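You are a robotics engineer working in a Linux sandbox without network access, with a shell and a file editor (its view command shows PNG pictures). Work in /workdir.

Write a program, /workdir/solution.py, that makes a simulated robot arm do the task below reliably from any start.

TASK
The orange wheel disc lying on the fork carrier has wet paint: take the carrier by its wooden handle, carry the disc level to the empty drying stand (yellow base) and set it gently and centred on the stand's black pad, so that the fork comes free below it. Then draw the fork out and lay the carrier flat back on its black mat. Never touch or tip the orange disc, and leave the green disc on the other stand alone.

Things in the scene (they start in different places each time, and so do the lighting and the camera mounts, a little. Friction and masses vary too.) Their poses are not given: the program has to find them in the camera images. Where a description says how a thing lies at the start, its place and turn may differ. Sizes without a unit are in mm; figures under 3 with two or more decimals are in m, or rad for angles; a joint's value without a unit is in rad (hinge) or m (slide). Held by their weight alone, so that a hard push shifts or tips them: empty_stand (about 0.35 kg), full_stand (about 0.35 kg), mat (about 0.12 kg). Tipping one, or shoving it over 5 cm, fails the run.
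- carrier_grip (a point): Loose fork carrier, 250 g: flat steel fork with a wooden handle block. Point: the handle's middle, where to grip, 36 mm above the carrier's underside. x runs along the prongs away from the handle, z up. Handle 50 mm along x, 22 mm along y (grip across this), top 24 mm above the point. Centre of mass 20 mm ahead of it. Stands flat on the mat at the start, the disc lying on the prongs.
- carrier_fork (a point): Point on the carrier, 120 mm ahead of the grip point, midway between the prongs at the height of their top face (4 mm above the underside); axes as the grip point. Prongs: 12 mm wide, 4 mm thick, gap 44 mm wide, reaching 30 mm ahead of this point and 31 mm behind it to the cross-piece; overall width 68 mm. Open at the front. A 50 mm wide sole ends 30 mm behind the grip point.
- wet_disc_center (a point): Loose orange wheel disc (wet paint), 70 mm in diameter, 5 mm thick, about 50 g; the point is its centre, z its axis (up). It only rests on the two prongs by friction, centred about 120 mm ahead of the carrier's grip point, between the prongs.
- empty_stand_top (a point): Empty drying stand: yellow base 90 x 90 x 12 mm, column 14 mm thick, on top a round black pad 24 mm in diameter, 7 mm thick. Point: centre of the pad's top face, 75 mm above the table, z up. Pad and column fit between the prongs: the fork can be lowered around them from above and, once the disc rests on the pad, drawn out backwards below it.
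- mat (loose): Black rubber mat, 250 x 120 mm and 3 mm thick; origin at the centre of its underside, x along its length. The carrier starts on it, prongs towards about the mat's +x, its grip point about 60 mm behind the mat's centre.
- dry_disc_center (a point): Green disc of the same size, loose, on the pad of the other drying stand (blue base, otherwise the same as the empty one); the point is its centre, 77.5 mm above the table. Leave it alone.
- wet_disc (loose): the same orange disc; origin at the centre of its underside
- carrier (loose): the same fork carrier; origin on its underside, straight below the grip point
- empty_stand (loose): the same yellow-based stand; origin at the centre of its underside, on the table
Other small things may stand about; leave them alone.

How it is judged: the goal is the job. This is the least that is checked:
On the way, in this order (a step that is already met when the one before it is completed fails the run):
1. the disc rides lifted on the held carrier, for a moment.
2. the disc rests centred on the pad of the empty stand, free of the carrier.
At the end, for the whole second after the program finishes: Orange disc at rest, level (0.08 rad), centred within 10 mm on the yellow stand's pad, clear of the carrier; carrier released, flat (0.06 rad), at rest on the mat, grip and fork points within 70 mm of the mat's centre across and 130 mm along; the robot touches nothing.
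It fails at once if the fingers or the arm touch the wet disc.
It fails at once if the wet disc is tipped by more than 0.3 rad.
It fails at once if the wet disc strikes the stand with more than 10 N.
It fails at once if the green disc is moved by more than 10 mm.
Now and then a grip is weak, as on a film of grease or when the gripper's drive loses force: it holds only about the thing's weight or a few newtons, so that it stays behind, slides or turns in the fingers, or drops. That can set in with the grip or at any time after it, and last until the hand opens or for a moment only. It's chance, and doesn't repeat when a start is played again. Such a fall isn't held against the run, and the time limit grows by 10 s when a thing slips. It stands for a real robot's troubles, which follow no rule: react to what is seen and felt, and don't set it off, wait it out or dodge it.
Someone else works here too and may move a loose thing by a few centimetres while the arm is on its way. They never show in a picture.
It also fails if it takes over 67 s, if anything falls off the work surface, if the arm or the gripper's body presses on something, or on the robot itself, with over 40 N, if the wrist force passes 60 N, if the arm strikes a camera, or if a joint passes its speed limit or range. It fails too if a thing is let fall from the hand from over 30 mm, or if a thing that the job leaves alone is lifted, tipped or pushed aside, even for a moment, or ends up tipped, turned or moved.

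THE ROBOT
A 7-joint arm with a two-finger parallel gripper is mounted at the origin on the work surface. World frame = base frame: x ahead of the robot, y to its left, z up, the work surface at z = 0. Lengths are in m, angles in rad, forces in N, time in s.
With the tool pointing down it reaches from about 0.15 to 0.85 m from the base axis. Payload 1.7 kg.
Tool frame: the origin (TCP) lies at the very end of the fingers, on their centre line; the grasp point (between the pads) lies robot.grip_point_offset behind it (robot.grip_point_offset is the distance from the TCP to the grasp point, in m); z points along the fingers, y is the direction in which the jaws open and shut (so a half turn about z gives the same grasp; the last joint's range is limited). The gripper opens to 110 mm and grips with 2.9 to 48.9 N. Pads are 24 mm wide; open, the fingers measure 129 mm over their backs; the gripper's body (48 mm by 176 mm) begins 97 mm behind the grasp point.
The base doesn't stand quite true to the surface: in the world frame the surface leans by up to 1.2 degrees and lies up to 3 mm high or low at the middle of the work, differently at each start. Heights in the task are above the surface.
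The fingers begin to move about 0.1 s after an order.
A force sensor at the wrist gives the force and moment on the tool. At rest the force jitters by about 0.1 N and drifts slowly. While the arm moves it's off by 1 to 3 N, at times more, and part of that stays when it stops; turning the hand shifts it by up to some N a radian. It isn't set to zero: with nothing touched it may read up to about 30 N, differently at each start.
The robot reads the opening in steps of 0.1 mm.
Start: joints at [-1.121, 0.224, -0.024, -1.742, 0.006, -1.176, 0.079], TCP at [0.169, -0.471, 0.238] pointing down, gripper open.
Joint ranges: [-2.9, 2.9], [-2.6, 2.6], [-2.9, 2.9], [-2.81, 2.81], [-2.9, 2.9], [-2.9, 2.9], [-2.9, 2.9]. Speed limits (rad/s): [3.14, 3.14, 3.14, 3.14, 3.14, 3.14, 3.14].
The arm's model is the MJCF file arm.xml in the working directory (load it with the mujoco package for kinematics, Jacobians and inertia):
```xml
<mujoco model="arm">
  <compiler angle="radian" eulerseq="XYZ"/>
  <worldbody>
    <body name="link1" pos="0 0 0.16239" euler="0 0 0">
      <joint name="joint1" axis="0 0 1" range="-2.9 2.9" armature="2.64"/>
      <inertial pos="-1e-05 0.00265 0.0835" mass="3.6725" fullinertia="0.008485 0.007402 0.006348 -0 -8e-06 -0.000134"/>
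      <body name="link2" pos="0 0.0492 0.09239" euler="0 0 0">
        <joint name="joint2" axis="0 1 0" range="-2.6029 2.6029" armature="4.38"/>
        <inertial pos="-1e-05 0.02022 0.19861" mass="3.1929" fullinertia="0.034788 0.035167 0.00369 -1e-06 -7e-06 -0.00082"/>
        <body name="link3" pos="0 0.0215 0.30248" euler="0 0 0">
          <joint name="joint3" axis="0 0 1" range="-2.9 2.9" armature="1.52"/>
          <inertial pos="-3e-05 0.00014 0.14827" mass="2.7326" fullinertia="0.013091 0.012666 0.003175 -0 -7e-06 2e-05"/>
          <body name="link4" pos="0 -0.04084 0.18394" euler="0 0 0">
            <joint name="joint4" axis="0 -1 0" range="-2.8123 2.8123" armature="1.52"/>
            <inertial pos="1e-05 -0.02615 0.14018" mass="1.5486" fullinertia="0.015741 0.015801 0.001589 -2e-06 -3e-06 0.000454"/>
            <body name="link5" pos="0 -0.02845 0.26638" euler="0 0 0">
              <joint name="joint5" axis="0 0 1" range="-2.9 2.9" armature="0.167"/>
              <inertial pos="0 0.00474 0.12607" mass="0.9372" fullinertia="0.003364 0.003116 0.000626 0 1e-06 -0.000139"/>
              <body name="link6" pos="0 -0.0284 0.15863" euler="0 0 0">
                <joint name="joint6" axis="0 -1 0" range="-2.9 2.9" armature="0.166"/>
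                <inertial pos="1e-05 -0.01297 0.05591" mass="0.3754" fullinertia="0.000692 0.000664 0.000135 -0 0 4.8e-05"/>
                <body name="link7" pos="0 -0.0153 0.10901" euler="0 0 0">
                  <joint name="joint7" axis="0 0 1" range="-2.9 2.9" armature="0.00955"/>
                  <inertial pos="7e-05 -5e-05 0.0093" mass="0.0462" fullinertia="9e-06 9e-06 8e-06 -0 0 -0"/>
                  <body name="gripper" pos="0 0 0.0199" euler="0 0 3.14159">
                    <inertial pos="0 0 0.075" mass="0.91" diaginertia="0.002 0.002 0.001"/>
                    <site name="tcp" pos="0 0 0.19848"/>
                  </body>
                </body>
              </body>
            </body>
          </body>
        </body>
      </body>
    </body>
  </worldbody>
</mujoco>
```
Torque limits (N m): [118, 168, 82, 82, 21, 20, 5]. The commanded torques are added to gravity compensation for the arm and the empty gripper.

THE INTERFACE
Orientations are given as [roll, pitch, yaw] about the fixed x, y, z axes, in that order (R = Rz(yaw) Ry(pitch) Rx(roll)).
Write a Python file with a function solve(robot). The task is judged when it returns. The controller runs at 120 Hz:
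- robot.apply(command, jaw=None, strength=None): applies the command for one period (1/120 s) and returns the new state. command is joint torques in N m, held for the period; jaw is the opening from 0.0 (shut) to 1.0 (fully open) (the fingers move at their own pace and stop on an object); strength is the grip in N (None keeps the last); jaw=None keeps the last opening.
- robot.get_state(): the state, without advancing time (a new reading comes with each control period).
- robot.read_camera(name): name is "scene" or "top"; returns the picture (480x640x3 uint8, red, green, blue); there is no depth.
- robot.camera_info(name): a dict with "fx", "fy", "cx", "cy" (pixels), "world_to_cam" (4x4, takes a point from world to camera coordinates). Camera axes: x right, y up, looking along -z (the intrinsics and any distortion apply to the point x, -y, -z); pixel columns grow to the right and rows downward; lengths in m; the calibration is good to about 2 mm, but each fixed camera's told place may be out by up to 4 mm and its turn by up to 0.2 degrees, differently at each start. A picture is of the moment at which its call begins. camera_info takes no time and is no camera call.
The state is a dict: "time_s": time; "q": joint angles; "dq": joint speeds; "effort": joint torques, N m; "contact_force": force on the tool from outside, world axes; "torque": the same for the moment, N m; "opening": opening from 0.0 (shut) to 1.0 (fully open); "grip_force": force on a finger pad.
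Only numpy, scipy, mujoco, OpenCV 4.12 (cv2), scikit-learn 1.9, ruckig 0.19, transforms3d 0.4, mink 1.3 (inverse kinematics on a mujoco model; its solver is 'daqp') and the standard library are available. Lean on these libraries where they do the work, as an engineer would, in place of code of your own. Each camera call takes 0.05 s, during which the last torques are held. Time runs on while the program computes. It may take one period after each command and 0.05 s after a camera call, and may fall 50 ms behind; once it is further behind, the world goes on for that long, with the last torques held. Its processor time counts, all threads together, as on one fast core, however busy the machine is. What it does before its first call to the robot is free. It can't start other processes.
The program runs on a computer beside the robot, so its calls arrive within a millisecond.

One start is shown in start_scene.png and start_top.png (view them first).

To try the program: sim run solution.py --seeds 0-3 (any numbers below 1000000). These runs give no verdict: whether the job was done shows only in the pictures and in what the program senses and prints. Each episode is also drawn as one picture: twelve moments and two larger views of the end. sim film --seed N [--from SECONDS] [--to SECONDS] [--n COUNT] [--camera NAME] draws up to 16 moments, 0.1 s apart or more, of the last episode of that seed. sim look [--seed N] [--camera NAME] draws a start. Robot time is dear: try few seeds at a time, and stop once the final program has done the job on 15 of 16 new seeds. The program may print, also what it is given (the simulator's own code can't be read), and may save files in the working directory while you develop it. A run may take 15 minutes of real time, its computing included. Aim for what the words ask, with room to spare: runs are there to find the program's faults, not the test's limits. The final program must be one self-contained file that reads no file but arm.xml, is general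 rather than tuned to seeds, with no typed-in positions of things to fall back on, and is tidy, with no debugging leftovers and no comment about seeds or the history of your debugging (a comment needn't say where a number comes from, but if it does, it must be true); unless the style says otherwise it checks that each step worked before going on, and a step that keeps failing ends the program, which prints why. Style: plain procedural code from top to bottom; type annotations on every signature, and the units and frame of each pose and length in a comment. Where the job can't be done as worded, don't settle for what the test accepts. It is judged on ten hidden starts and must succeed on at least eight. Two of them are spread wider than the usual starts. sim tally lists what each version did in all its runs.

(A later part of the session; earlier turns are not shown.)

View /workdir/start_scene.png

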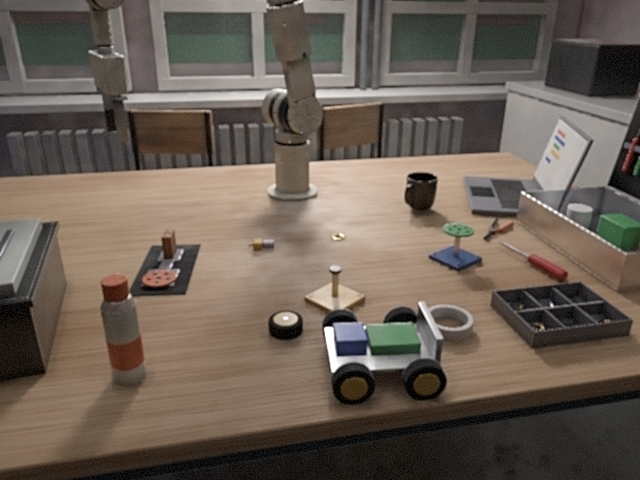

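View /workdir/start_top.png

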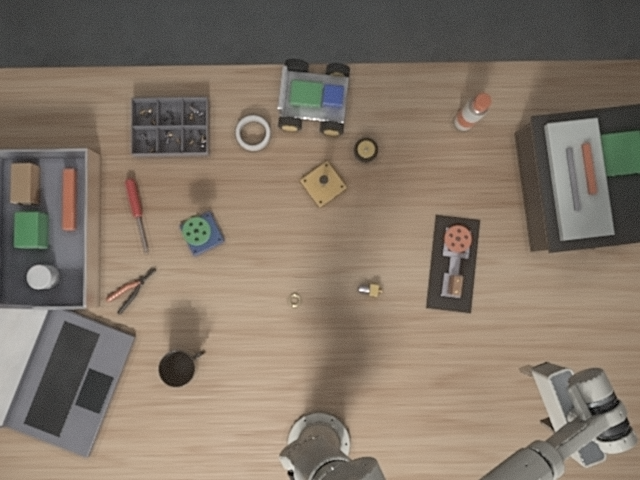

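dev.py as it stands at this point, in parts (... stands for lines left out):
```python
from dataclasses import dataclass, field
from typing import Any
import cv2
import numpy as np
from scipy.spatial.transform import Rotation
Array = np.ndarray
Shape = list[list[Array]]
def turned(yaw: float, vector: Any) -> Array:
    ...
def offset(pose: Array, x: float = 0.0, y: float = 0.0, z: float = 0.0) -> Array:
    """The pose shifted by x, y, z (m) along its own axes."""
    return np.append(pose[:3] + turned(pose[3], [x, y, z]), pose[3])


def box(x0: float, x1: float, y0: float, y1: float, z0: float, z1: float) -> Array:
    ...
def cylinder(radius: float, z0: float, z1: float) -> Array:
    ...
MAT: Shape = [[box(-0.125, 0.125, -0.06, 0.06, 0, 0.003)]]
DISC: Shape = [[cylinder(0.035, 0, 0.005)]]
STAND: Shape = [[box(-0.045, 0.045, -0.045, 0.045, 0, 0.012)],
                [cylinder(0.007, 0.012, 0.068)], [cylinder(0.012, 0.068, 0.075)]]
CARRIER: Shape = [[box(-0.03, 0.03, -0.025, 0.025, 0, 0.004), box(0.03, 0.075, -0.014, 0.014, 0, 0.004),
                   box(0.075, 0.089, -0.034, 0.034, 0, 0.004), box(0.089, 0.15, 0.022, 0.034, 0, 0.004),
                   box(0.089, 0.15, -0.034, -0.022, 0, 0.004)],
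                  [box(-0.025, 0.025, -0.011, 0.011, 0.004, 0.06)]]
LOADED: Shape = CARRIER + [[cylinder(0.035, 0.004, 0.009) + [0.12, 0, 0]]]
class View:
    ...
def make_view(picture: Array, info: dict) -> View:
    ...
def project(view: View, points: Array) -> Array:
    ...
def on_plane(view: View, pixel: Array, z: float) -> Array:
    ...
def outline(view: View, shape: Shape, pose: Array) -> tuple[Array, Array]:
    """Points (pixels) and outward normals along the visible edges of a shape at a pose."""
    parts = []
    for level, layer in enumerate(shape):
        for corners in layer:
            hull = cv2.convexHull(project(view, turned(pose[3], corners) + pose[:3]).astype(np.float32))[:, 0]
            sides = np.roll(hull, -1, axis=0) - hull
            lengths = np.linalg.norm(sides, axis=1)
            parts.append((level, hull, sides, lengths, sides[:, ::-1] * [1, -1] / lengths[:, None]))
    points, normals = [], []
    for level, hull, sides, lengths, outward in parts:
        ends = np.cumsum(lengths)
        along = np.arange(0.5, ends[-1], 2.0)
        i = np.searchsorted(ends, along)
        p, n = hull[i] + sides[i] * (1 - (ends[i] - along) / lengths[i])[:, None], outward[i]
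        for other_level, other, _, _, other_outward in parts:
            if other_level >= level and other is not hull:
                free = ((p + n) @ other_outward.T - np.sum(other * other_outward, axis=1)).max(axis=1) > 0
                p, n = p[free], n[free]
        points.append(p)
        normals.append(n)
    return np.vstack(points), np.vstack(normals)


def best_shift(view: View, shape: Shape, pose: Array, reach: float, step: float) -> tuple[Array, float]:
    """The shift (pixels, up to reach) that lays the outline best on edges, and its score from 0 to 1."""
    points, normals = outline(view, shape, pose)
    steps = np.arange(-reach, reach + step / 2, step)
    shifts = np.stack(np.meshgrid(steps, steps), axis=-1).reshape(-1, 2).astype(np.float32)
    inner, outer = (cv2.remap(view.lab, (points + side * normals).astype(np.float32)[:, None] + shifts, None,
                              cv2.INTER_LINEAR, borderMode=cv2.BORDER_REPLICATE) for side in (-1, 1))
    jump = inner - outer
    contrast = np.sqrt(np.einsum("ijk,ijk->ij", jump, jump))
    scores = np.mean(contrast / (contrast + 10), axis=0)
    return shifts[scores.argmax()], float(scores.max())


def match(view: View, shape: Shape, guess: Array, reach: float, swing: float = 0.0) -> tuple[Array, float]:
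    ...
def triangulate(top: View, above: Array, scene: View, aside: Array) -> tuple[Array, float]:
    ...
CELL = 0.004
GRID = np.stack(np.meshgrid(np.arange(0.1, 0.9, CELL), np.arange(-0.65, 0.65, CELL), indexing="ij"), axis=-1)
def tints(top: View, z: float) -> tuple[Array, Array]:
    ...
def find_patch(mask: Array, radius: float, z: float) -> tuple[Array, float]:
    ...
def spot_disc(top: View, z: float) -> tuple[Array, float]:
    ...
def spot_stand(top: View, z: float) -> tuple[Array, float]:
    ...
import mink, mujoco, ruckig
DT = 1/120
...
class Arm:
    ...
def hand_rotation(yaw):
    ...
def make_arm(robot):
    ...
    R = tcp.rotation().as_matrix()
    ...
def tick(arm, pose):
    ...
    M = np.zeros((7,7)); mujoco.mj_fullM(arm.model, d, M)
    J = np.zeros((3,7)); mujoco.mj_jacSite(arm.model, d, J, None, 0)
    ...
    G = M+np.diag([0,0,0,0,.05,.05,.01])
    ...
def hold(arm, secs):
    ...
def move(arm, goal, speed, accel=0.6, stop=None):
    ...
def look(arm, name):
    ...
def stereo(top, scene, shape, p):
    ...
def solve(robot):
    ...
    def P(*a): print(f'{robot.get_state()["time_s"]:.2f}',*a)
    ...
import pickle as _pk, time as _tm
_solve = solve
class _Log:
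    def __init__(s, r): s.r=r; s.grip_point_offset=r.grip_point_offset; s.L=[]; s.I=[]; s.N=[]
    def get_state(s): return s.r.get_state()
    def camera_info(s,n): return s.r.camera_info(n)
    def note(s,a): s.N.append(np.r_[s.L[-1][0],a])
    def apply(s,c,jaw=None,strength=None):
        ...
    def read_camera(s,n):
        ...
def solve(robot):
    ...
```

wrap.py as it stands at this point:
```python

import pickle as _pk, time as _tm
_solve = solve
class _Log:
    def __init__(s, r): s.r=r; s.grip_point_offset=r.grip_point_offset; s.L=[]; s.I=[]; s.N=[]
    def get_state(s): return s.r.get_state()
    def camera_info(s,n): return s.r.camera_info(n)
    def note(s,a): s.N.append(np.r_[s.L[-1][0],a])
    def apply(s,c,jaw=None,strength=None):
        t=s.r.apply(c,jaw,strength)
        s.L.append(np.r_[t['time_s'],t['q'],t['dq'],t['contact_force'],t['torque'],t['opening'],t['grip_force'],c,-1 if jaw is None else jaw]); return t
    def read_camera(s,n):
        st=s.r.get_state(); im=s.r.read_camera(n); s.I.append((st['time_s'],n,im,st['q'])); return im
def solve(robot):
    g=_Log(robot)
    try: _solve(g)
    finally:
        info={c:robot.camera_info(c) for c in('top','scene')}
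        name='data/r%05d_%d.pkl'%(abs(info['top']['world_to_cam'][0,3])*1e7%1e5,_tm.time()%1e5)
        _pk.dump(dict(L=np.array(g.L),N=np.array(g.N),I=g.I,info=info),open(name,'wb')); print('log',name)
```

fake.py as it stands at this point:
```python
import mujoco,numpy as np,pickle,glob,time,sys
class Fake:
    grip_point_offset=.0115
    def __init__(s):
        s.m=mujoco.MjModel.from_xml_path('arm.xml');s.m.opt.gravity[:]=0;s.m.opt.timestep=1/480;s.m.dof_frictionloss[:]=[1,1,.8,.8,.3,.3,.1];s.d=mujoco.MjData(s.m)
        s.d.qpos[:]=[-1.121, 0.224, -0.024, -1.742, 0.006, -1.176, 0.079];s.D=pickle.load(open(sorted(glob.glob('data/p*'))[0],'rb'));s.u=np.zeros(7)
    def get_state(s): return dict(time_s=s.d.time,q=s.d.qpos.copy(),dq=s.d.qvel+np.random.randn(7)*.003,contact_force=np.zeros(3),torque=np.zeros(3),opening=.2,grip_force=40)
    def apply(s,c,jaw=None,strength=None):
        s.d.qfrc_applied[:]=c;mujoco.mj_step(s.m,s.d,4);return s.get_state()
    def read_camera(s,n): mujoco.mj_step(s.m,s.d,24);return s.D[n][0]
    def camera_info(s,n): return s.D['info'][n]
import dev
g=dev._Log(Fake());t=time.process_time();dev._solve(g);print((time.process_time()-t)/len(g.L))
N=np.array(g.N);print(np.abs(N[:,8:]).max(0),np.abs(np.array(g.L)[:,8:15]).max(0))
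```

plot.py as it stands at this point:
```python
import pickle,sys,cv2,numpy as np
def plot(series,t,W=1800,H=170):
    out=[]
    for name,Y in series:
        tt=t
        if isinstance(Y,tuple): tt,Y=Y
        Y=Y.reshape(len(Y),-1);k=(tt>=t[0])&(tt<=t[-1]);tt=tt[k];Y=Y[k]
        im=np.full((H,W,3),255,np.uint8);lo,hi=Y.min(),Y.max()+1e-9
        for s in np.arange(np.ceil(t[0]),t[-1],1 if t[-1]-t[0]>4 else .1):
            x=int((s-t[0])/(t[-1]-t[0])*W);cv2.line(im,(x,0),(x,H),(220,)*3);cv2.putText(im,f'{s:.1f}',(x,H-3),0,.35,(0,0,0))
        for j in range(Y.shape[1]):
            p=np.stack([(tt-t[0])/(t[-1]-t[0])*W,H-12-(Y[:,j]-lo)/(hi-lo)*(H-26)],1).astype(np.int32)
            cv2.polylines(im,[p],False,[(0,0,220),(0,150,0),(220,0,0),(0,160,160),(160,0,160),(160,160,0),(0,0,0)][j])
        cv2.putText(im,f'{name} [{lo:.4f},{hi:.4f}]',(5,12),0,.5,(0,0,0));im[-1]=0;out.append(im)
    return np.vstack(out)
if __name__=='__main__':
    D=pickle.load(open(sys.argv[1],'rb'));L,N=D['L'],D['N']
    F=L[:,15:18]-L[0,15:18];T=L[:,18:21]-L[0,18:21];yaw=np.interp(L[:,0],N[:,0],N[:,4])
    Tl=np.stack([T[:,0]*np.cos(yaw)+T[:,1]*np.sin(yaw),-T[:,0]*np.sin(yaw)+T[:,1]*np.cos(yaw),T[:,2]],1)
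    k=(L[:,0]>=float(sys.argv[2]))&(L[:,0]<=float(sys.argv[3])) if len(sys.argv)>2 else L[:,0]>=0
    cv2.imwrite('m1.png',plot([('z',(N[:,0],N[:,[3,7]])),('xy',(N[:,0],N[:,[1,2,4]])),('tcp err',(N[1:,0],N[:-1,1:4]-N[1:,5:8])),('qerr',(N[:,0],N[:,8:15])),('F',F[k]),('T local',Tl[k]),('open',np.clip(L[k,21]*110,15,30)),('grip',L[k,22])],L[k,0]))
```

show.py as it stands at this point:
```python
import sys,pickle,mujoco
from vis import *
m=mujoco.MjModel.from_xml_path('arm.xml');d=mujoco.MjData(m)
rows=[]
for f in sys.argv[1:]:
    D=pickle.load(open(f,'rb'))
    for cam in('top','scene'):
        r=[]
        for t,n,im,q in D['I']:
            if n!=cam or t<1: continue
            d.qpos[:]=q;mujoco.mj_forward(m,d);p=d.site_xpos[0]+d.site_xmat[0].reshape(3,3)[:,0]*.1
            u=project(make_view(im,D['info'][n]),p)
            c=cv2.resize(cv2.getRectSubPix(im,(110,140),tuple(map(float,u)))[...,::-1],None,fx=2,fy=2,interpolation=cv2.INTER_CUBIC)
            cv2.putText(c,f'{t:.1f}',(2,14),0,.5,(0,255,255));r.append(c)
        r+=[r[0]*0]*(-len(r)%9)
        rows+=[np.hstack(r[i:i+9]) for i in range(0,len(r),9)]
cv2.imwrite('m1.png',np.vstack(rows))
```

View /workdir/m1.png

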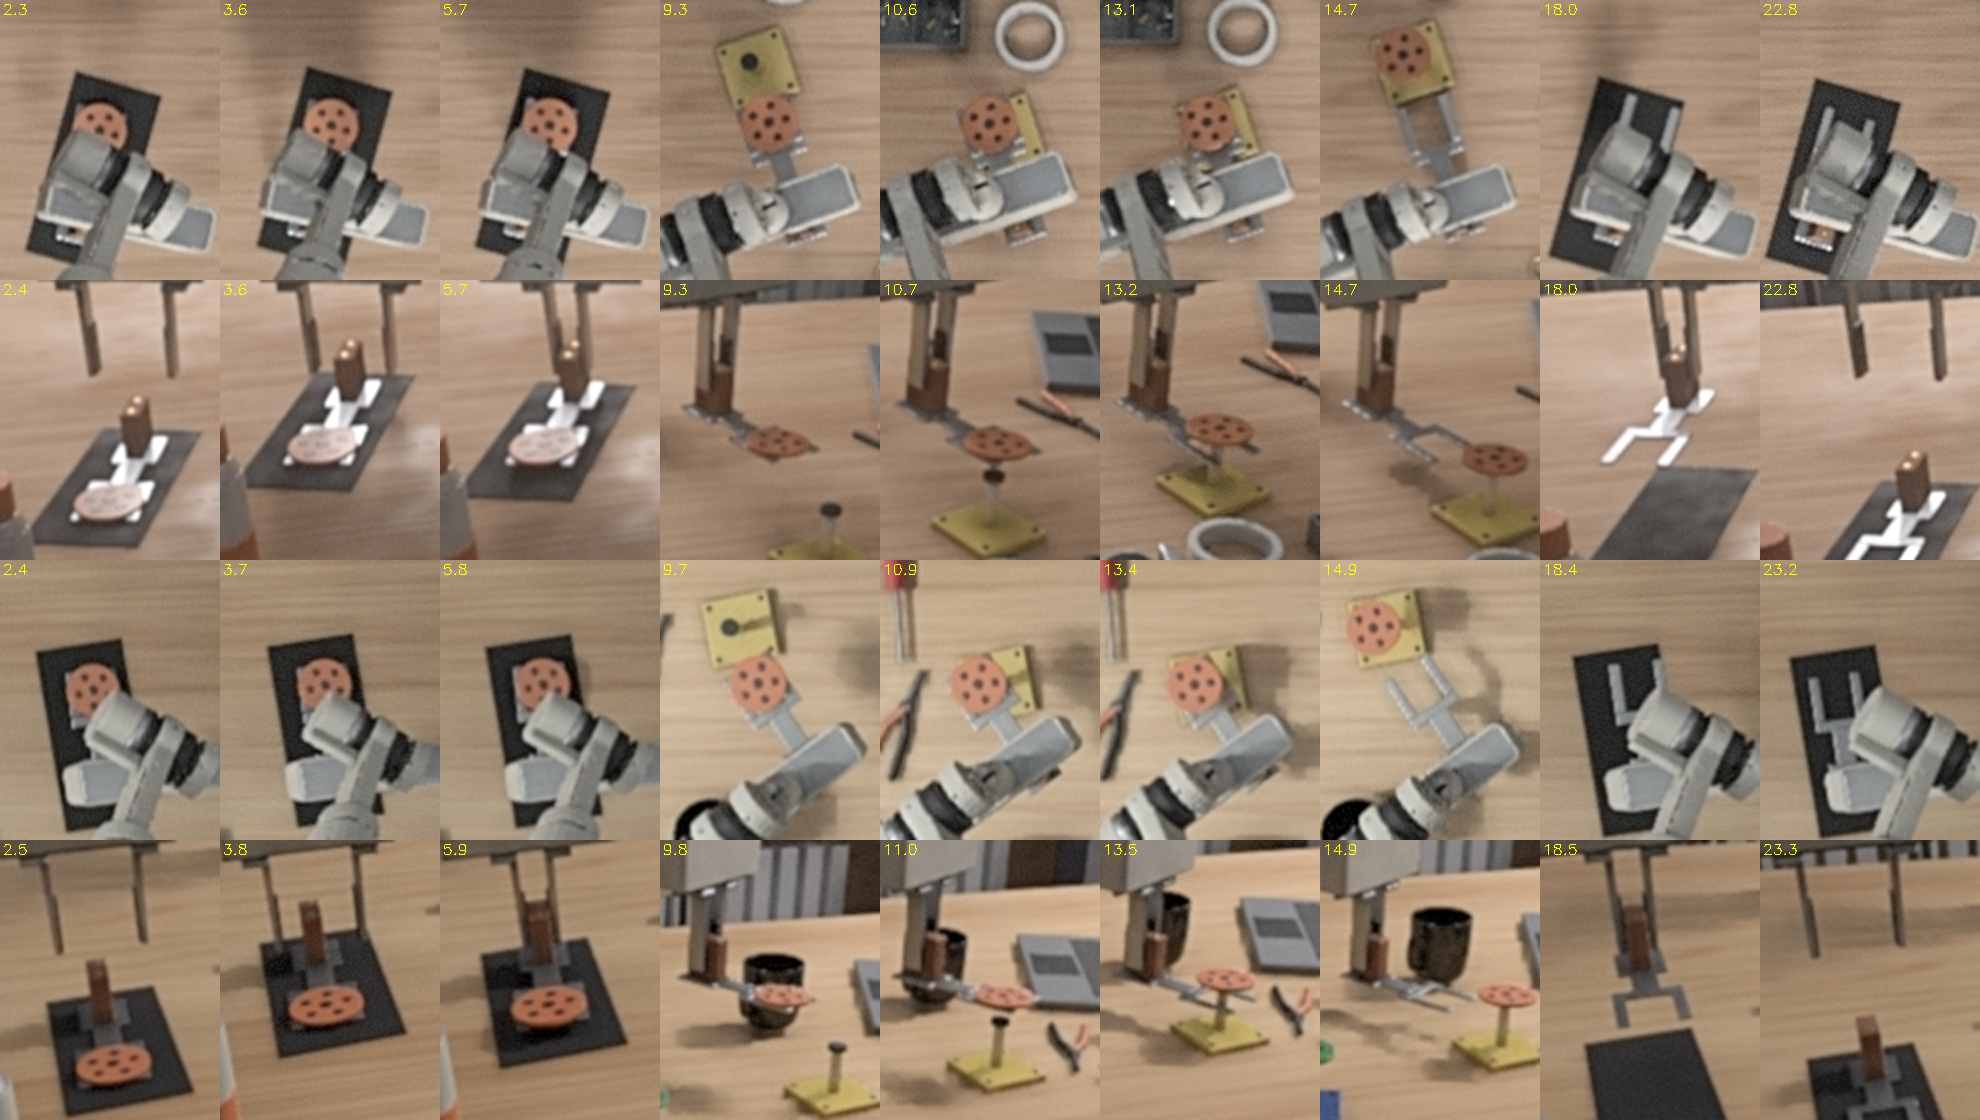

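```bash
cd /workdir; cat > solution.py <<'E'
"""Carry the wet disc on its fork carrier to the yellow stand, then lay the carrier back on its mat.

Lengths are in m, angles in rad, forces in N, moments in N m and times in s. A pose is
[x, y, z, yaw] in the world frame. A thing's pose is that of its origin, on its underside; the
hand's pose is that of the grasp point, with the heading of the held carrier as its yaw.
"""
from dataclasses import dataclass, field
from typing import Any, Callable

import cv2
import mink
import mujoco
import numpy as np
import ruckig
from scipy.spatial.transform import Rotation

Array = np.ndarray
Shape = list[list[Array]]  # layers, bottom first, of convex parts given by their corners (m, object frame)

PERIOD = 1 / 120       # s, control period
TRIES = 4              # attempts at a step before the program gives up
FULL_OPENING = 0.110   # m between the pads
OPEN_WIDTH = 0.075     # m between the pads on the way to and from the handle
HANDLE_WIDTH = 0.022   # m, along the carrier's y
STRENGTH = 45.0        # N on the handle
LEAN = 0.2             # rad the hand leans back, so that the top camera sees past the wrist
GRIP_HEIGHT = 0.036    # m, grip point above the carrier's underside
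FORK_REACH = 0.120     # m, fork point ahead of the grip point
FORK_TOP = 0.004       # m, prongs' top face above the carrier's underside
PAD_HEIGHT = 0.075     # m, pad's top face above the bench
MAT_TOP = 0.003        # m, mat's top face above the bench
CARRY_HEIGHT = 0.110   # m, carrier's underside above the bench in transit, clear of both stands
STAND_OFF = 0.095      # m behind the pad at which the fork point waits, clear of stand and disc
CELL = 0.004           # m, cell of the bench map


class Failure(Exception):
    """A step cannot be done; the message says why."""


# ---------------------------------------------------------------- geometry

def turned(yaw: float, vector: Any) -> Array:
    """A vector, or rows of vectors (m), turned by yaw (rad) about z."""
    c, s = np.cos(yaw), np.sin(yaw)
    return np.asarray(vector, float) @ np.array([[c, s, 0], [-s, c, 0], [0, 0, 1]])


def offset(pose: Array, x: float = 0.0, y: float = 0.0, z: float = 0.0) -> Array:
    """The pose shifted by x, y, z (m) along its own axes."""
    return np.append(pose[:3] + turned(pose[3], [x, y, z]), pose[3])


def at_height(pose: Array, z: float) -> Array:
    """The pose moved to height z (m, world)."""
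    return np.array([pose[0], pose[1], z, pose[3]])


def apart(a: Array, b: Array) -> float:
    """Horizontal distance (m) between two poses."""
    return float(np.linalg.norm(a[:2] - b[:2]))


def box(x0: float, x1: float, y0: float, y1: float, z0: float, z1: float) -> Array:
    """Corners of a box with these bounds (m, object frame)."""
    return np.array([[x, y, z] for x in (x0, x1) for y in (y0, y1) for z in (z0, z1)])


def cylinder(radius: float, z0: float, z1: float) -> Array:
    """Rim points of a cylinder about the z axis (m, object frame)."""
    angles = np.linspace(0, 2 * np.pi, 24, endpoint=False)
    return np.array([[radius * np.cos(a), radius * np.sin(a), z] for a in angles for z in (z0, z1)])


def drooped(shape: Shape, pitch: float) -> Shape:
    """The carrier's shape turned prongs down by pitch (rad) about its grip point."""
    pivot, turn = np.array([0, 0, GRIP_HEIGHT]), Rotation.from_euler("y", pitch).as_matrix()
    return [[(corners - pivot) @ turn.T + pivot for corners in layer] for layer in shape]


# Shapes, in m, each in its own frame.
MAT: Shape = [[box(-0.125, 0.125, -0.06, 0.06, 0, MAT_TOP)]]
DISC: Shape = [[cylinder(0.035, 0, 0.005)]]
PAD: Shape = [[cylinder(0.012, 0.068, PAD_HEIGHT)]]
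STAND: Shape = [[box(-0.045, 0.045, -0.045, 0.045, 0, 0.012)], [cylinder(0.007, 0.012, 0.068)]] + PAD
CARRIER: Shape = [[box(-0.03, 0.03, -0.025, 0.025, 0, FORK_TOP),      # sole
                   box(0.03, 0.075, -0.014, 0.014, 0, FORK_TOP),      # neck
                   box(0.075, 0.089, -0.034, 0.034, 0, FORK_TOP),     # cross-piece
                   box(0.089, 0.15, 0.022, 0.034, 0, FORK_TOP),       # prongs
                   box(0.089, 0.15, -0.034, -0.022, 0, FORK_TOP)],
                  [box(-0.025, 0.025, -0.011, 0.011, FORK_TOP, 0.06)]]  # handle
LOADED: Shape = CARRIER + [[DISC[0][0] + [FORK_REACH, 0, FORK_TOP]]]

# Bench map: x and y (m, world) of each cell within the arm's reach.
GRID = np.stack(np.meshgrid(np.arange(0.1, 0.9, CELL), np.arange(-0.65, 0.65, CELL), indexing="ij"), axis=-1)


# ---------------------------------------------------------------- vision

@dataclass
class View:
    rgb: Array     # the picture
    lab: Array     # the picture in CIE Lab, lightness halved
    matrix: Array  # 3 x 4, from world points (m) to homogeneous pixels
    eye: Array     # the camera's place, m, world


def make_view(picture: Array, info: dict, nudge: Array) -> View:
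    """A picture with its calibration, the camera's told place corrected by nudge (m, world)."""
    rgb = picture.astype(np.float32)
    lab = cv2.cvtColor(cv2.GaussianBlur(rgb, (3, 3), 0.6) / 255, cv2.COLOR_RGB2Lab)
    lab[..., 0] *= 0.5
    to_world = np.linalg.inv(info["world_to_cam"])
    to_world[:3, 3] += nudge
    lens = np.array([[info["fx"], 0, -info["cx"]], [0, -info["fy"], -info["cy"]], [0, 0, -1]])
    return View(rgb, lab, lens @ np.linalg.inv(to_world)[:3], to_world[:3, 3])


def project(view: View, points: Array) -> Array:
    """Pixels at which points (m, world) are seen."""
    h = points @ view.matrix[:, :3].T + view.matrix[:, 3]
    return (h[..., :2] / h[..., 2:]).astype(np.float32)


def outline(view: View, shape: Shape, pose: Array) -> tuple[Array, Array]:
    """Points (pixels) and outward normals along the visible edges of a shape at a pose."""
    parts = []
    for level, layer in enumerate(shape):
        for corners in layer:
            hull = cv2.convexHull(project(view, turned(pose[3], corners) + pose[:3]))[:, 0]
            sides = np.roll(hull, -1, axis=0) - hull
            lengths = np.linalg.norm(sides, axis=1)
            parts.append((level, hull, sides, lengths, sides[:, ::-1] * [1, -1] / lengths[:, None]))
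    points, normals = [], []
    for level, hull, sides, lengths, outward in parts:
        ends = np.cumsum(lengths)
        along = np.arange(0.5, ends[-1], 2.0)
        i = np.searchsorted(ends, along)
        p, n = hull[i] + sides[i] * (1 - (ends[i] - along) / lengths[i])[:, None], outward[i]
        for other_level, other, _, _, other_outward in parts:
            if other_level >= level and other is not hull:
                free = ((p + n) @ other_outward.T - np.sum(other * other_outward, axis=1)).max(axis=1) > 0
                p, n = p[free], n[free]
        points.append(p)
        normals.append(n)
    return np.vstack(points).astype(np.float32), np.vstack(normals).astype(np.float32)


def best_shift(views: list[View], shape: Shape, pose: Array, reach: float, step: float) -> tuple[Array, float]:
    """The pose shifted level by up to reach (m), in steps (m), to fit colour edges best, and its score (0 to 1)."""
    steps = step * np.arange(-np.ceil(reach / step), np.ceil(reach / step) + 1)
    places = pose[:3] + np.stack(np.meshgrid(steps, steps, [0]), axis=-1).reshape(-1, 3)
    scores = np.zeros(len(places))
    for view in views:
        points, normals = outline(view, shape, pose)
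        shifts = project(view, places) - project(view, pose[:3])
        inner, outer = (cv2.remap(view.lab, (points + side * normals)[:, None] + shifts, None, cv2.INTER_LINEAR,
                                  borderMode=cv2.BORDER_REPLICATE) for side in (-1, 1))
        jump = inner - outer
        contrast = np.sqrt(np.einsum("ijk,ijk->ij", jump, jump))
        scores += np.mean(contrast / (contrast + 10), axis=0) / len(views)
    return np.append(places[scores.argmax()], pose[3]), float(scores.max())


def match(views: list[View], shape: Shape, guess: Array, reach: float, swing: float = 0.0) -> tuple[Array, float]:
    """The best fitting pose at the guess's height, within reach (m) and swing (rad) of it, and its score."""
    pose, score = guess, 0.0
    for step, turn in ((0.004, 0.06), (0.0013, 0.02), (0.0004, 0.007)):  # m, rad: coarse to fine
        yaws = pose[3] + turn * np.arange(-np.ceil(swing / turn), np.ceil(swing / turn) + 1)
        fits = [best_shift(views, shape, np.append(pose[:3], yaw), reach, step) for yaw in yaws]
        pose, score = max(fits, key=lambda fit: fit[1])
        reach, swing = 0.95 * step, min(swing, 0.65 * turn)
    return pose, score


def triangulate(top: View, scene: View, shape: Shape, pose: Array) -> tuple[Array, Array, float]:
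    """Give a pose found from the top its height.

    Returns the pose, the gap (m, world) from the scene camera's ray to it, and the scene camera's score.
    """
    aside, score = match([scene], shape, pose, 0.035)
    rays = np.column_stack([pose[:3] - top.eye, scene.eye - aside[:3]])
    shares = np.linalg.lstsq(rays, scene.eye - top.eye, rcond=None)[0]
    return np.append(top.eye + shares[0] * rays[:, 0], pose[3]), rays @ shares + top.eye - scene.eye, score


def bench_map(top: View, z: float) -> tuple[Array, Array, Array]:
    """Redness, yellowness and brightness over GRID at height z (m, world), as log ratios to the bare bench."""
    pixels = project(top, np.dstack([GRID, np.full(GRID.shape[:2], z)]))
    r, g, b = cv2.split(np.log(cv2.remap(top.rgb, pixels, None, cv2.INTER_LINEAR) + 20))
    red, yellow, bright = (layer - np.median(layer[::4, ::4]) for layer in (r - g, g - b, g))
    return red, yellow, bright


def find_patch(mask: Array, radius: float, z: float) -> tuple[Array, float]:
    """Pose at height z (m, world) of the best lone patch of this radius (m) in a mask over GRID, and its score."""
    steps = np.arange(-20, 21) * CELL
    r = np.hypot(*np.meshgrid(steps, steps))
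    core, ring = r < radius, (r > radius + 0.004) & (r < radius + 0.025)
    response = cv2.filter2D(mask, -1, core / core.sum() - ring / ring.sum())
    return np.append(GRID[np.unravel_index(response.argmax(), response.shape)], [z, 0]), float(response.max())


def find_disc(top: View, z: float) -> Array | None:
    """Pose of the orange disc, taken to be at height z (m, world); None if it is not in sight."""
    red, _, _ = bench_map(top, z)
    pose, score = find_patch(np.clip(red / 0.15, 0, 1), 0.035, z)
    print("  disc patch", score)  #DBG
    return match([top], DISC, pose, 0.004)[0] if score > 0.5 else None


def find_stand(top: View, z: float) -> Array | None:
    """Pose of the empty yellow stand on a bench at height z (m, world); None if it is not in sight."""
    red, yellow, _ = bench_map(top, z + 0.012)
    pose, score = find_patch(np.clip(yellow / 0.15, 0, 1) * (np.abs(red) < 0.2), 0.05, z)
    print("  stand patch", score)  #DBG
    if score < 0.3:
        return None
    pose, _ = match([top], STAND, pose, 0.012, np.pi / 4)
    print("  pad shift", match([top], PAD, pose, 0.004)[0] - pose)  #DBG
    return match([top], PAD, pose, 0.004)[0]


def clearest_heading(top: View, stand: Array) -> float:
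    """Heading (rad, world) near the one from the robot's base along which least clutter lies behind the stand."""
    red, yellow, bright = bench_map(top, stand[2] + 0.04)
    clutter = GRID[(np.hypot(red, yellow) > 0.15) | (bright < -0.6)] - stand[:2]
    clutter = np.column_stack([clutter, np.zeros(len(clutter))])
    radial = np.arctan2(stand[1], stand[0])
    turns = np.linspace(-0.8, 0.8, 17)
    costs = []
    for turn in turns:
        x, y, _ = turned(-radial - turn, clutter).T
        lane = (x < -0.075) & (x > -FORK_REACH - STAND_OFF - 0.06) & (np.abs(y) < 0.06)  # m, fork's frame
        costs.append(lane.sum() + 150 * turn ** 2)
    return float(radial + turns[np.argmin(costs)])


# ---------------------------------------------------------------- arm

@dataclass
class Arm:
    robot: Any
    data: mujoco.MjData          # the arm as measured
    plan: mink.Configuration     # the arm as commanded
    tasks: list[mink.Task]       # the TCP's pose, and a posture for the spare joint
    path: ruckig.InputParameter  # commanded hand pose and lean, with their rates
    state: dict
    joint_speed: Array = field(default_factory=lambda: np.zeros(7))  # rad/s, commanded
    integral: Array = field(default_factory=lambda: np.zeros(7))     # N m, against friction and load
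    steady: Array = field(default_factory=lambda: np.zeros(7))       # N m, smoothed command
    nudge: Array = field(default_factory=lambda: np.zeros(3))        # m, world, scene camera's correction
    width: float = OPEN_WIDTH                                        # m, commanded between the pads


def make_arm(robot: Any) -> Arm:
    """Load the arm's model and start the plan from where the arm stands."""
    model = mujoco.MjModel.from_xml_path("arm.xml")
    model.opt.gravity[:] = 0
    state = robot.get_state()
    plan = mink.Configuration(model, state["q"])
    posture = mink.PostureTask(model, cost=[0, 0, 0.02, 0, 0, 0, 0])
    posture.set_target(state["q"])
    tcp = plan.get_transform_frame_to_world("tcp", "site").as_matrix()
    path = ruckig.InputParameter(5)
    path.current_position = [*(tcp[:3, 3] - robot.grip_point_offset * tcp[:3, 2]), np.arctan2(tcp[1, 0], tcp[0, 0]), 0]
    path.synchronization = ruckig.Synchronization.Phase
    return Arm(robot, mujoco.MjData(model), plan, [mink.FrameTask("tcp", "site", 1.0, 1.0), posture], path, state)


def hand(arm: Arm) -> Array:
    """The hand's commanded pose."""
    return np.array(arm.path.current_position[:4])


def tick(arm: Arm) -> None:
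    """Track the commanded hand pose for one period: inverse kinematics, then computed torque."""
    *place, yaw, lean = arm.path.current_position
    rotation = Rotation.from_euler("xyz", [np.pi, -lean, yaw]).as_matrix()
    tcp = place + arm.robot.grip_point_offset * rotation[:, 2]  # m, world
    arm.tasks[0].set_target(mink.SE3.from_rotation_and_translation(mink.SO3.from_matrix(rotation), tcp))
    state = arm.robot.get_state()
    error = arm.plan.q - state["q"]
    speed = mink.solve_ik(arm.plan, arm.tasks, PERIOD, "daqp", damping=1e-6)
    arm.plan.integrate_inplace(speed, PERIOD)
    acceleration = np.clip((speed - arm.joint_speed) / PERIOD, -8, 8)
    arm.data.qpos[:], arm.data.qvel[:] = state["q"], (speed + arm.joint_speed) / 2
    arm.joint_speed = speed

    mujoco.mj_forward(arm.plan.model, arm.data)
    inertia = np.zeros((7, 7))
    mujoco.mj_fullM(arm.plan.model, arm.data, inertia)
    gain = inertia + np.diag([0, 0, 0, 0, 0.05, 0.05, 0.01])  # the light wrist joints need more against friction
    spring, damper = 800 * gain @ error, 40 * gain @ (arm.data.qvel - state["dq"])
    limit = np.array([8, 8, 8, 8, 3, 3, 1])
    arm.integral = np.clip(arm.integral + 5 * PERIOD * spring, -limit, limit)
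    torque = inertia @ acceleration + arm.data.qfrc_bias + spring + damper + arm.integral
    arm.steady += 0.15 * (torque - arm.steady)
    arm.state = arm.robot.apply(torque, arm.width / FULL_OPENING, STRENGTH)
    arm.robot.note(np.r_[tcp, yaw, arm.data.site_xpos[0], error])  #DBG


def hold(arm: Arm, duration: float) -> None:
    """Keep the hand still for a duration (s)."""
    for _ in range(round(duration / PERIOD)):
        tick(arm)


def run_path(arm: Arm, alarm: Callable[[], bool] | None) -> bool:
    """Follow the path to its end; False as soon as the alarm is raised."""
    generator, out = ruckig.Ruckig(5, PERIOD), ruckig.OutputParameter(5)
    while True:
        result = generator.update(arm.path, out)
        out.pass_to_input(arm.path)
        tick(arm)
        if alarm is not None and alarm():
            return False
        if result != ruckig.Result.Working:
            return True


def move(arm: Arm, goal: Array, speed: float, alarm: Callable[[], bool] | None = None,
         acceleration: float = 0.7) -> bool:
    """Move the hand straight to a pose, within speed (m/s) and acceleration (m/s^2); brake and return False on alarm."""
    scale = np.array([1, 1, 1, 3.5, 3.5])  # rad of turn allowed for each m of travel
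    path = arm.path
    path.control_interface = ruckig.ControlInterface.Position
    path.target_position = [*goal, LEAN]
    path.max_velocity, path.max_acceleration, path.max_jerk = speed * scale, acceleration * scale, 8 * scale
    if run_path(arm, alarm):
        return True
    path.control_interface = ruckig.ControlInterface.Velocity
    path.max_acceleration, path.max_jerk = 1.5 * scale, 60 * scale
    run_path(arm, None)
    return False


def pushed(arm: Arm, limit: float) -> Callable[[], bool]:
    """An alarm for the force on the hand changing by more than limit (N) from what it is now."""
    start = arm.state["contact_force"].copy()
    return lambda: bool(np.linalg.norm(arm.state["contact_force"] - start) > limit)


def gripping(arm: Arm) -> bool:
    """Whether the pads are a handle's width apart and press with most of the force asked for."""
    return (abs(arm.state["opening"] * FULL_OPENING - HANDLE_WIDTH) < 0.003
            and arm.state["grip_force"] > 0.6 * STRENGTH)


def look(arm: Arm) -> list[View]:
    """Let the arm settle, then take the top and the scene camera's views."""
    hold(arm, 0.12)
    arm.robot.apply(arm.steady)
    return [make_view(arm.robot.read_camera(name), arm.robot.camera_info(name), nudge)
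            for name, nudge in (("top", np.zeros(3)), ("scene", arm.nudge))]


# ---------------------------------------------------------------- steps

def survey(arm: Arm) -> tuple[Array, Array, Array]:
    """Poses of the carrier, the mat and the yellow stand; also brings the two cameras into agreement."""
    for _ in range(TRIES):
        top, scene = look(arm)
        disc, stand = find_disc(top, MAT_TOP + FORK_TOP), find_stand(top, 0.0)
        if disc is None or stand is None:
            continue
        around = [offset(np.append(disc[:3], yaw), -FORK_REACH, 0, -FORK_TOP) for yaw in np.arange(-np.pi, np.pi, 0.07)]
        carrier, _ = max((best_shift([top], LOADED, pose, 0, CELL) for pose in around), key=lambda fit: fit[1])
        carrier, carrier_score = match([top], LOADED, carrier, 0.008, 0.1)
        mat, mat_score = match([top], MAT, offset(carrier, 0.06, 0, -MAT_TOP), 0.024, 0.24)
        if min(carrier_score, mat_score) < 0.3:
            continue
        mat, mat_gap, _ = triangulate(top, scene, MAT, mat)
        stand, stand_gap, _ = triangulate(top, scene, STAND, stand)
        arm.nudge = (mat_gap + stand_gap) / 2
        print("  survey", carrier, mat, stand, mat_gap, stand_gap, triangulate(top, scene, LOADED, carrier))  #DBG
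        carrier, _ = match([top], LOADED, at_height(carrier, mat[2] + MAT_TOP), 0.004, 0.02)
        return carrier, mat, stand
    raise Failure("the carrier with its disc, the mat and the yellow stand are not all in sight")


def droop(arm: Arm, views: list[View], shape: Shape) -> float | None:
    """How far (rad) the carrier's prongs hang down in the hand; None if it is not seen there."""
    held = offset(hand(arm), z=-GRIP_HEIGHT)
    pitches = np.arange(-0.12, 1.2, 0.04)
    scores = [best_shift(views, drooped(shape, pitch), held, 0.009, 0.003)[1] for pitch in pitches]
    print(f"  {arm.state['time_s']:.2f} droop", pitches[np.argmax(scores)].round(2), np.round(scores[:10], 2), np.max(scores[10:]).round(2))  #DBG
    return float(pitches[np.argmax(scores)]) if max(scores) > 0.2 else None


def held_level(arm: Arm, views: list[View], shape: Shape) -> bool:
    """Whether the carrier is felt in the fingers and seen to be level."""
    pitch = droop(arm, views, shape)
    return gripping(arm) and pitch is not None and abs(pitch) < 0.06


def release(arm: Arm) -> None:
    """Open the fingers and raise them clear of the handle."""
    arm.width = OPEN_WIDTH
    hold(arm, 0.5)
    if arm.state["opening"] * FULL_OPENING < HANDLE_WIDTH + 0.02:
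        raise Failure("the fingers do not open")
    move(arm, offset(hand(arm), z=0.07), 0.2)


def reach_handle(arm: Arm, carrier: Array, shape: Shape) -> Array:
    """Bring the open fingers round the handle, following the carrier if it is moved; returns its pose."""
    for _ in range(TRIES):
        above = offset(carrier, z=GRIP_HEIGHT + 0.07)
        if apart(hand(arm), above) > 0.1:
            move(arm, offset(above, z=0.05), 0.45, acceleration=1.0)
        move(arm, above, 0.2, acceleration=1.0)
        seen, score = match(look(arm), shape, carrier, 0.052, 0.06)
        print(f"  {arm.state['time_s']:.2f} hover", seen - carrier, score)  #DBG
        if apart(seen, carrier) < 0.004 and abs(seen[3] - carrier[3]) < 0.04:
            if move(arm, offset(carrier, z=GRIP_HEIGHT), 0.07, pushed(arm, 7.0)):
                seen, score = match(look(arm), shape, carrier, 0.052)
                print(f"  {arm.state['time_s']:.2f} around", seen - carrier, score)  #DBG
                if apart(seen, carrier) < 0.005:
                    return carrier
            move(arm, at_height(hand(arm), above[2]), 0.15)
        carrier, _ = match(look(arm), shape, seen, 0.02, 0.4)
    raise Failure("the fingers cannot be brought round the handle")


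def pick_up(arm: Arm, carrier: Array, shape: Shape) -> Array:
    """Grip the handle and lift the carrier just off its support; returns the pose it lay in."""
    for _ in range(TRIES):
        carrier = reach_handle(arm, carrier, shape)
        for width in np.linspace(0.05, 0.012, 70):  # m; closing slowly does not jolt the disc
            arm.width = width
            tick(arm)
        arm.width = 0.0
        hold(arm, 0.25)
        print(f"  {arm.state['time_s']:.2f} grip", arm.state["opening"] * 110, arm.state["grip_force"])  #DBG
        if gripping(arm):
            move(arm, offset(carrier, z=GRIP_HEIGHT + 0.015), 0.05)
            if held_level(arm, look(arm), shape):
                return carrier
            move(arm, offset(carrier, z=GRIP_HEIGHT), 0.03, pushed(arm, 8.0))
        print("The grip does not hold the carrier level: gripping again.")
        release(arm)
    raise Failure("the grip keeps slipping")


def stand_moved(views: list[View], stand: Array) -> bool:
    """Whether the stand is seen more clearly somewhere else than at this pose."""
    _, here = best_shift(views, STAND, stand, 0.003, 0.0015)
    seen, there = match(views, STAND, stand, 0.052)
    print("  stand check", seen - stand, here, there)  #DBG
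    return apart(seen, stand) > 0.005 and there > 1.1 * here


def deliver(arm: Arm, stand: Array) -> Array:
    """Set the disc on the pad and draw the fork out; returns the stand's pose."""
    slipping = lambda: not gripping(arm)
    carry = GRIP_HEIGHT + CARRY_HEIGHT
    top, _ = look(arm)
    heading = clearest_heading(top, stand)
    print("  heading", heading, np.arctan2(stand[1], stand[0]))  #DBG
    if not move(arm, at_height(hand(arm), stand[2] + carry), 0.2, slipping):
        raise Failure("slip in lift")
    for _ in range(TRIES):
        if not move(arm, offset(np.append(stand[:3], heading), -FORK_REACH - STAND_OFF, 0, carry), 0.35, slipping):
            raise Failure("slip in carry")
        top, scene = views = look(arm)
        if not held_level(arm, views, LOADED):
            raise Failure("slip seen")
        seen = find_stand(top, stand[2])
        if seen is None:
            raise Failure("the yellow stand is out of sight")
        moved, stand = apart(seen, stand), seen
        if moved > 0.02:
            continue
        expected = offset(hand(arm), FORK_REACH, 0, FORK_TOP - GRIP_HEIGHT)
        disc, score = match([top], DISC, expected, 0.016)
        high, gap, score2 = triangulate(top, scene, DISC, disc)
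        print(f"  {arm.state['time_s']:.2f} disc", turned(-heading, (disc - expected)[:3]), score, high - expected, gap, score2)  #DBG
        over = hand(arm) + np.append(stand[:3] - disc[:3] + [0, 0, PAD_HEIGHT], 0)
        move(arm, offset(over, z=0.028), 0.15, slipping)
        views = look(arm)
        print("  disc over", match(views[:1], DISC, offset(stand, z=PAD_HEIGHT + 0.028), 0.008)[0] - stand)  #DBG
        if stand_moved(views, stand):
            continue
        if not move(arm, offset(over, z=-0.018), 0.025, pushed(arm, 4.0)):
            raise Failure("the fork met something")
        views = look(arm)
        print("  disc on", match(views, DISC, offset(stand, z=PAD_HEIGHT), 0.012)[0] - stand)  #DBG
        droop(arm, views, CARRIER)  #DBG
        move(arm, offset(hand(arm), x=-STAND_OFF), 0.1, slipping)
        views = look(arm)
        print("  disc left", find_disc(views[0], stand[2] + PAD_HEIGHT) - stand, match(views, DISC, offset(stand, z=PAD_HEIGHT), 0.012))  #DBG
        droop(arm, views, CARRIER)  #DBG
        return stand
    raise Failure("the stand keeps moving")


def solve(robot: Any) -> None:
    np.set_printoptions(precision=4, suppress=True, linewidth=200)  #DBG
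    cv2.setNumThreads(1)
    arm = make_arm(robot)
    try:
        carrier, mat, stand = survey(arm)
        carrier = pick_up(arm, carrier, LOADED)
        stand = deliver(arm, stand)
        slipping = lambda: not gripping(arm)
        move(arm, at_height(hand(arm), stand[2] + GRIP_HEIGHT + CARRY_HEIGHT), 0.2, slipping)
        if not move(arm, offset(mat, -0.06, 0, GRIP_HEIGHT + CARRY_HEIGHT), 0.35, slipping):
            raise Failure("slip on the way back")
        views = look(arm)
        seen, score = match(views, MAT, mat, 0.052, 0.1)
        print("  mat", seen - mat, score)  #DBG
        if not held_level(arm, views, CARRIER):
            raise Failure("slip seen on the way back")
        move(arm, offset(seen, -0.06, 0, GRIP_HEIGHT + 0.015), 0.15, pushed(arm, 8.0))
        hold(arm, 0.15)
        move(arm, offset(hand(arm), z=-0.03), 0.015, pushed(arm, 4.0))
        print("  down", hand(arm) - seen)  #DBG
        release(arm)
        print("  final", match(look(arm), CARRIER, offset(seen, -0.06, 0, MAT_TOP), 0.02, 0.1))  #DBG
    except Failure as why:
        print(f"Stopped: {why}.")
        for _ in range(5): look(arm); hold(arm, .2)  #DBG
E
cat > wrap.py <<'E'

import pickle as _pk, time as _tm
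_solve = solve
class _Log:
    def __init__(s, r):
        s.r=r; s.grip_point_offset=r.grip_point_offset; s.L=[]; s.I=[]; s.N=[]; s.f=None; s.t=0
    def flush(s):
        if s.f is None:
            info={c:s.r.camera_info(c) for c in('top','scene')}
            name='data/r%05d_%d.pkl'%(abs(info['top']['world_to_cam'][0,3])*1e7%1e5,_tm.time()%1e5); print('log',name)
            s.f=open(name,'wb'); _pk.dump(info,s.f)
        _pk.dump((np.array(s.L),np.array(s.N),s.I),s.f); s.f.flush(); s.L=[]; s.I=[]; s.N=[]
    def get_state(s): return s.r.get_state()
    def camera_info(s,n): return s.r.camera_info(n)
    def note(s,a): s.N.append(np.r_[s.t,a])
    def apply(s,c,jaw=None,strength=None):
        t=s.r.apply(c,jaw,strength); s.t=t['time_s']
        s.L.append(np.r_[t['time_s'],t['q'],t['dq'],t['contact_force'],t['torque'],t['opening'],t['grip_force'],c,-1 if jaw is None else jaw])
        if len(s.L)>=12: s.flush()
        return t
    def read_camera(s,n):
        st=s.r.get_state(); im=s.r.read_camera(n); s.I.append((st['time_s'],n,im,st['q'])); return im
def solve(robot):
    g=_Log(robot)
    _solve(g); g.flush()
E
cat > rd.py <<'E'
import pickle,numpy as np,glob
def load(p):
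    if not p.endswith('.pkl'): p=sorted(glob.glob(f'data/r{p}*'))[-1]
    f=open(p,'rb');info=pickle.load(f)
    if 'L' in info: return info
    L,N,I=[],[],[]
    try:
        while True:
            l,n,i=pickle.load(f);L+=list(l);N+=list(n);I+=i
    except Exception: pass
    return dict(L=np.array(L),N=np.array(N),I=I,info=info)
E
sed -i "s/D=pickle.load(open(sys.argv\[1\],'rb'))/import rd;D=rd.load(sys.argv[1])/" plot.py; sed -i "s/D=pickle.load(open(f,'rb'))/import rd;D=rd.load(f)/" show.py
cat solution.py wrap.py > dev.py
cat > t2.py <<'E'
# kinematic reach check of the leaning hand over the spread of places, on a stand-in arm
import re,sys;src=open('fake.py').read().split('import dev')[0];exec(src)
import solution as S
Fake.note=lambda s,a:None
for r,b in[(.44,0),(.44,.7),(.44,-.7),(.78,0),(.75,-.6),(.75,.6)]:
  for turn in(-.8,0,.8):
    f=Fake();a=S.make_arm(f);st=np.array([r*np.cos(b),r*np.sin(b),0,b+turn]);Q=[]
    S.move(a,np.array([.45,-.2,.14,0]),.45)
    for x,z in((-.215,.146),(-.12,.09),(-.215,.09)):
        S.move(a,S.offset(st,x,0,z),.35,lambda:Q.append(np.r_[f.d.qpos,f.d.qvel]))
    Q=np.abs(Q).max(0);print(r,b,turn,Q.round(2))
E
python t2.py
```

```text
0.44 0 -0.8 [0.83 0.24 0.02 2.4  0.34 0.83 1.87 1.4  0.48 0.   0.6  0.66 0.66 2.53]
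0.44 0 0 [0.36 0.4  0.02 2.7  0.13 0.75 0.47 1.11 1.01 0.   0.93 0.4  0.79 1.4 ]
0.44 0 0.8 [0.53 0.24 0.02 2.34 0.32 0.83 1.61 0.77 0.45 0.   0.38 0.27 0.61 1.64]
0.44 0.7 -0.8 [1.53 0.24 0.02 2.52 0.34 0.83 1.87 1.93 0.65 0.   0.72 0.54 0.57 2.29]
0.44 0.7 0 [1.   0.4  0.02 2.7  0.14 0.75 0.53 2.07 1.1  0.   0.76 0.45 0.9  1.72]
0.44 0.7 0.8 [0.44 0.24 0.02 2.34 0.32 0.83 1.61 0.67 0.29 0.   0.29 0.22 0.4  1.13]
0.44 -0.7 -0.8 [0.36 0.24 0.02 2.4  0.34 0.83 1.87 0.72 0.3  0.   0.32 0.54 0.43 2.  ]
0.44 -0.7 0 [0.51 0.4  0.02 2.7  0.13 0.75 0.47 0.3  1.1  0.   0.78 0.32 0.9  1.09]
0.44 -0.7 0.8 [1.23 0.24 0.02 2.34 0.32 0.83 1.61 1.11 0.39 0.   0.42 0.2  0.53 1.28]
0.78 0 -0.8 [0.41 0.69 0.02 2.04 0.23 0.95 1.34 0.93 0.46 0.   0.72 0.54 0.48 2.11]
0.78 0 0 [0.36 0.58 0.02 2.03 0.13 0.72 0.47 0.82 0.56 0.   0.63 0.25 0.27 1.  ]
0.78 0 0.8 [0.36 0.69 0.02 2.03 0.25 0.98 1.22 0.35 0.48 0.   0.79 0.18 0.47 1.1 ]
0.75 -0.6 -0.8 [0.36 0.64 0.02 2.03 0.24 0.92 1.37 0.35 0.27 0.   0.36 0.45 0.34 1.75]
0.75 -0.6 0 [0.51 0.53 0.02 2.03 0.13 0.69 0.47 0.2  0.61 0.   0.67 0.31 0.27 1.23]
0.75 -0.6 0.8 [0.86 0.64 0.02 2.03 0.26 0.95 1.24 0.7  0.38 0.   0.62 0.18 0.37 1.05]
0.75 0.6 -0.8 [1.03 0.64 0.02 2.2  0.24 0.92 1.37 0.96 0.42 0.   0.65 0.36 0.32 1.3 ]
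0.75 0.6 0 [0.71 0.53 0.02 2.16 0.13 0.69 0.5  0.86 0.52 0.   0.67 0.17 0.27 0.66]
0.75 0.6 0.8 [0.47 0.64 0.02 2.03 0.26 0.95 1.24 0.66 0.33 0.   0.51 0.12 0.3  0.64]
```

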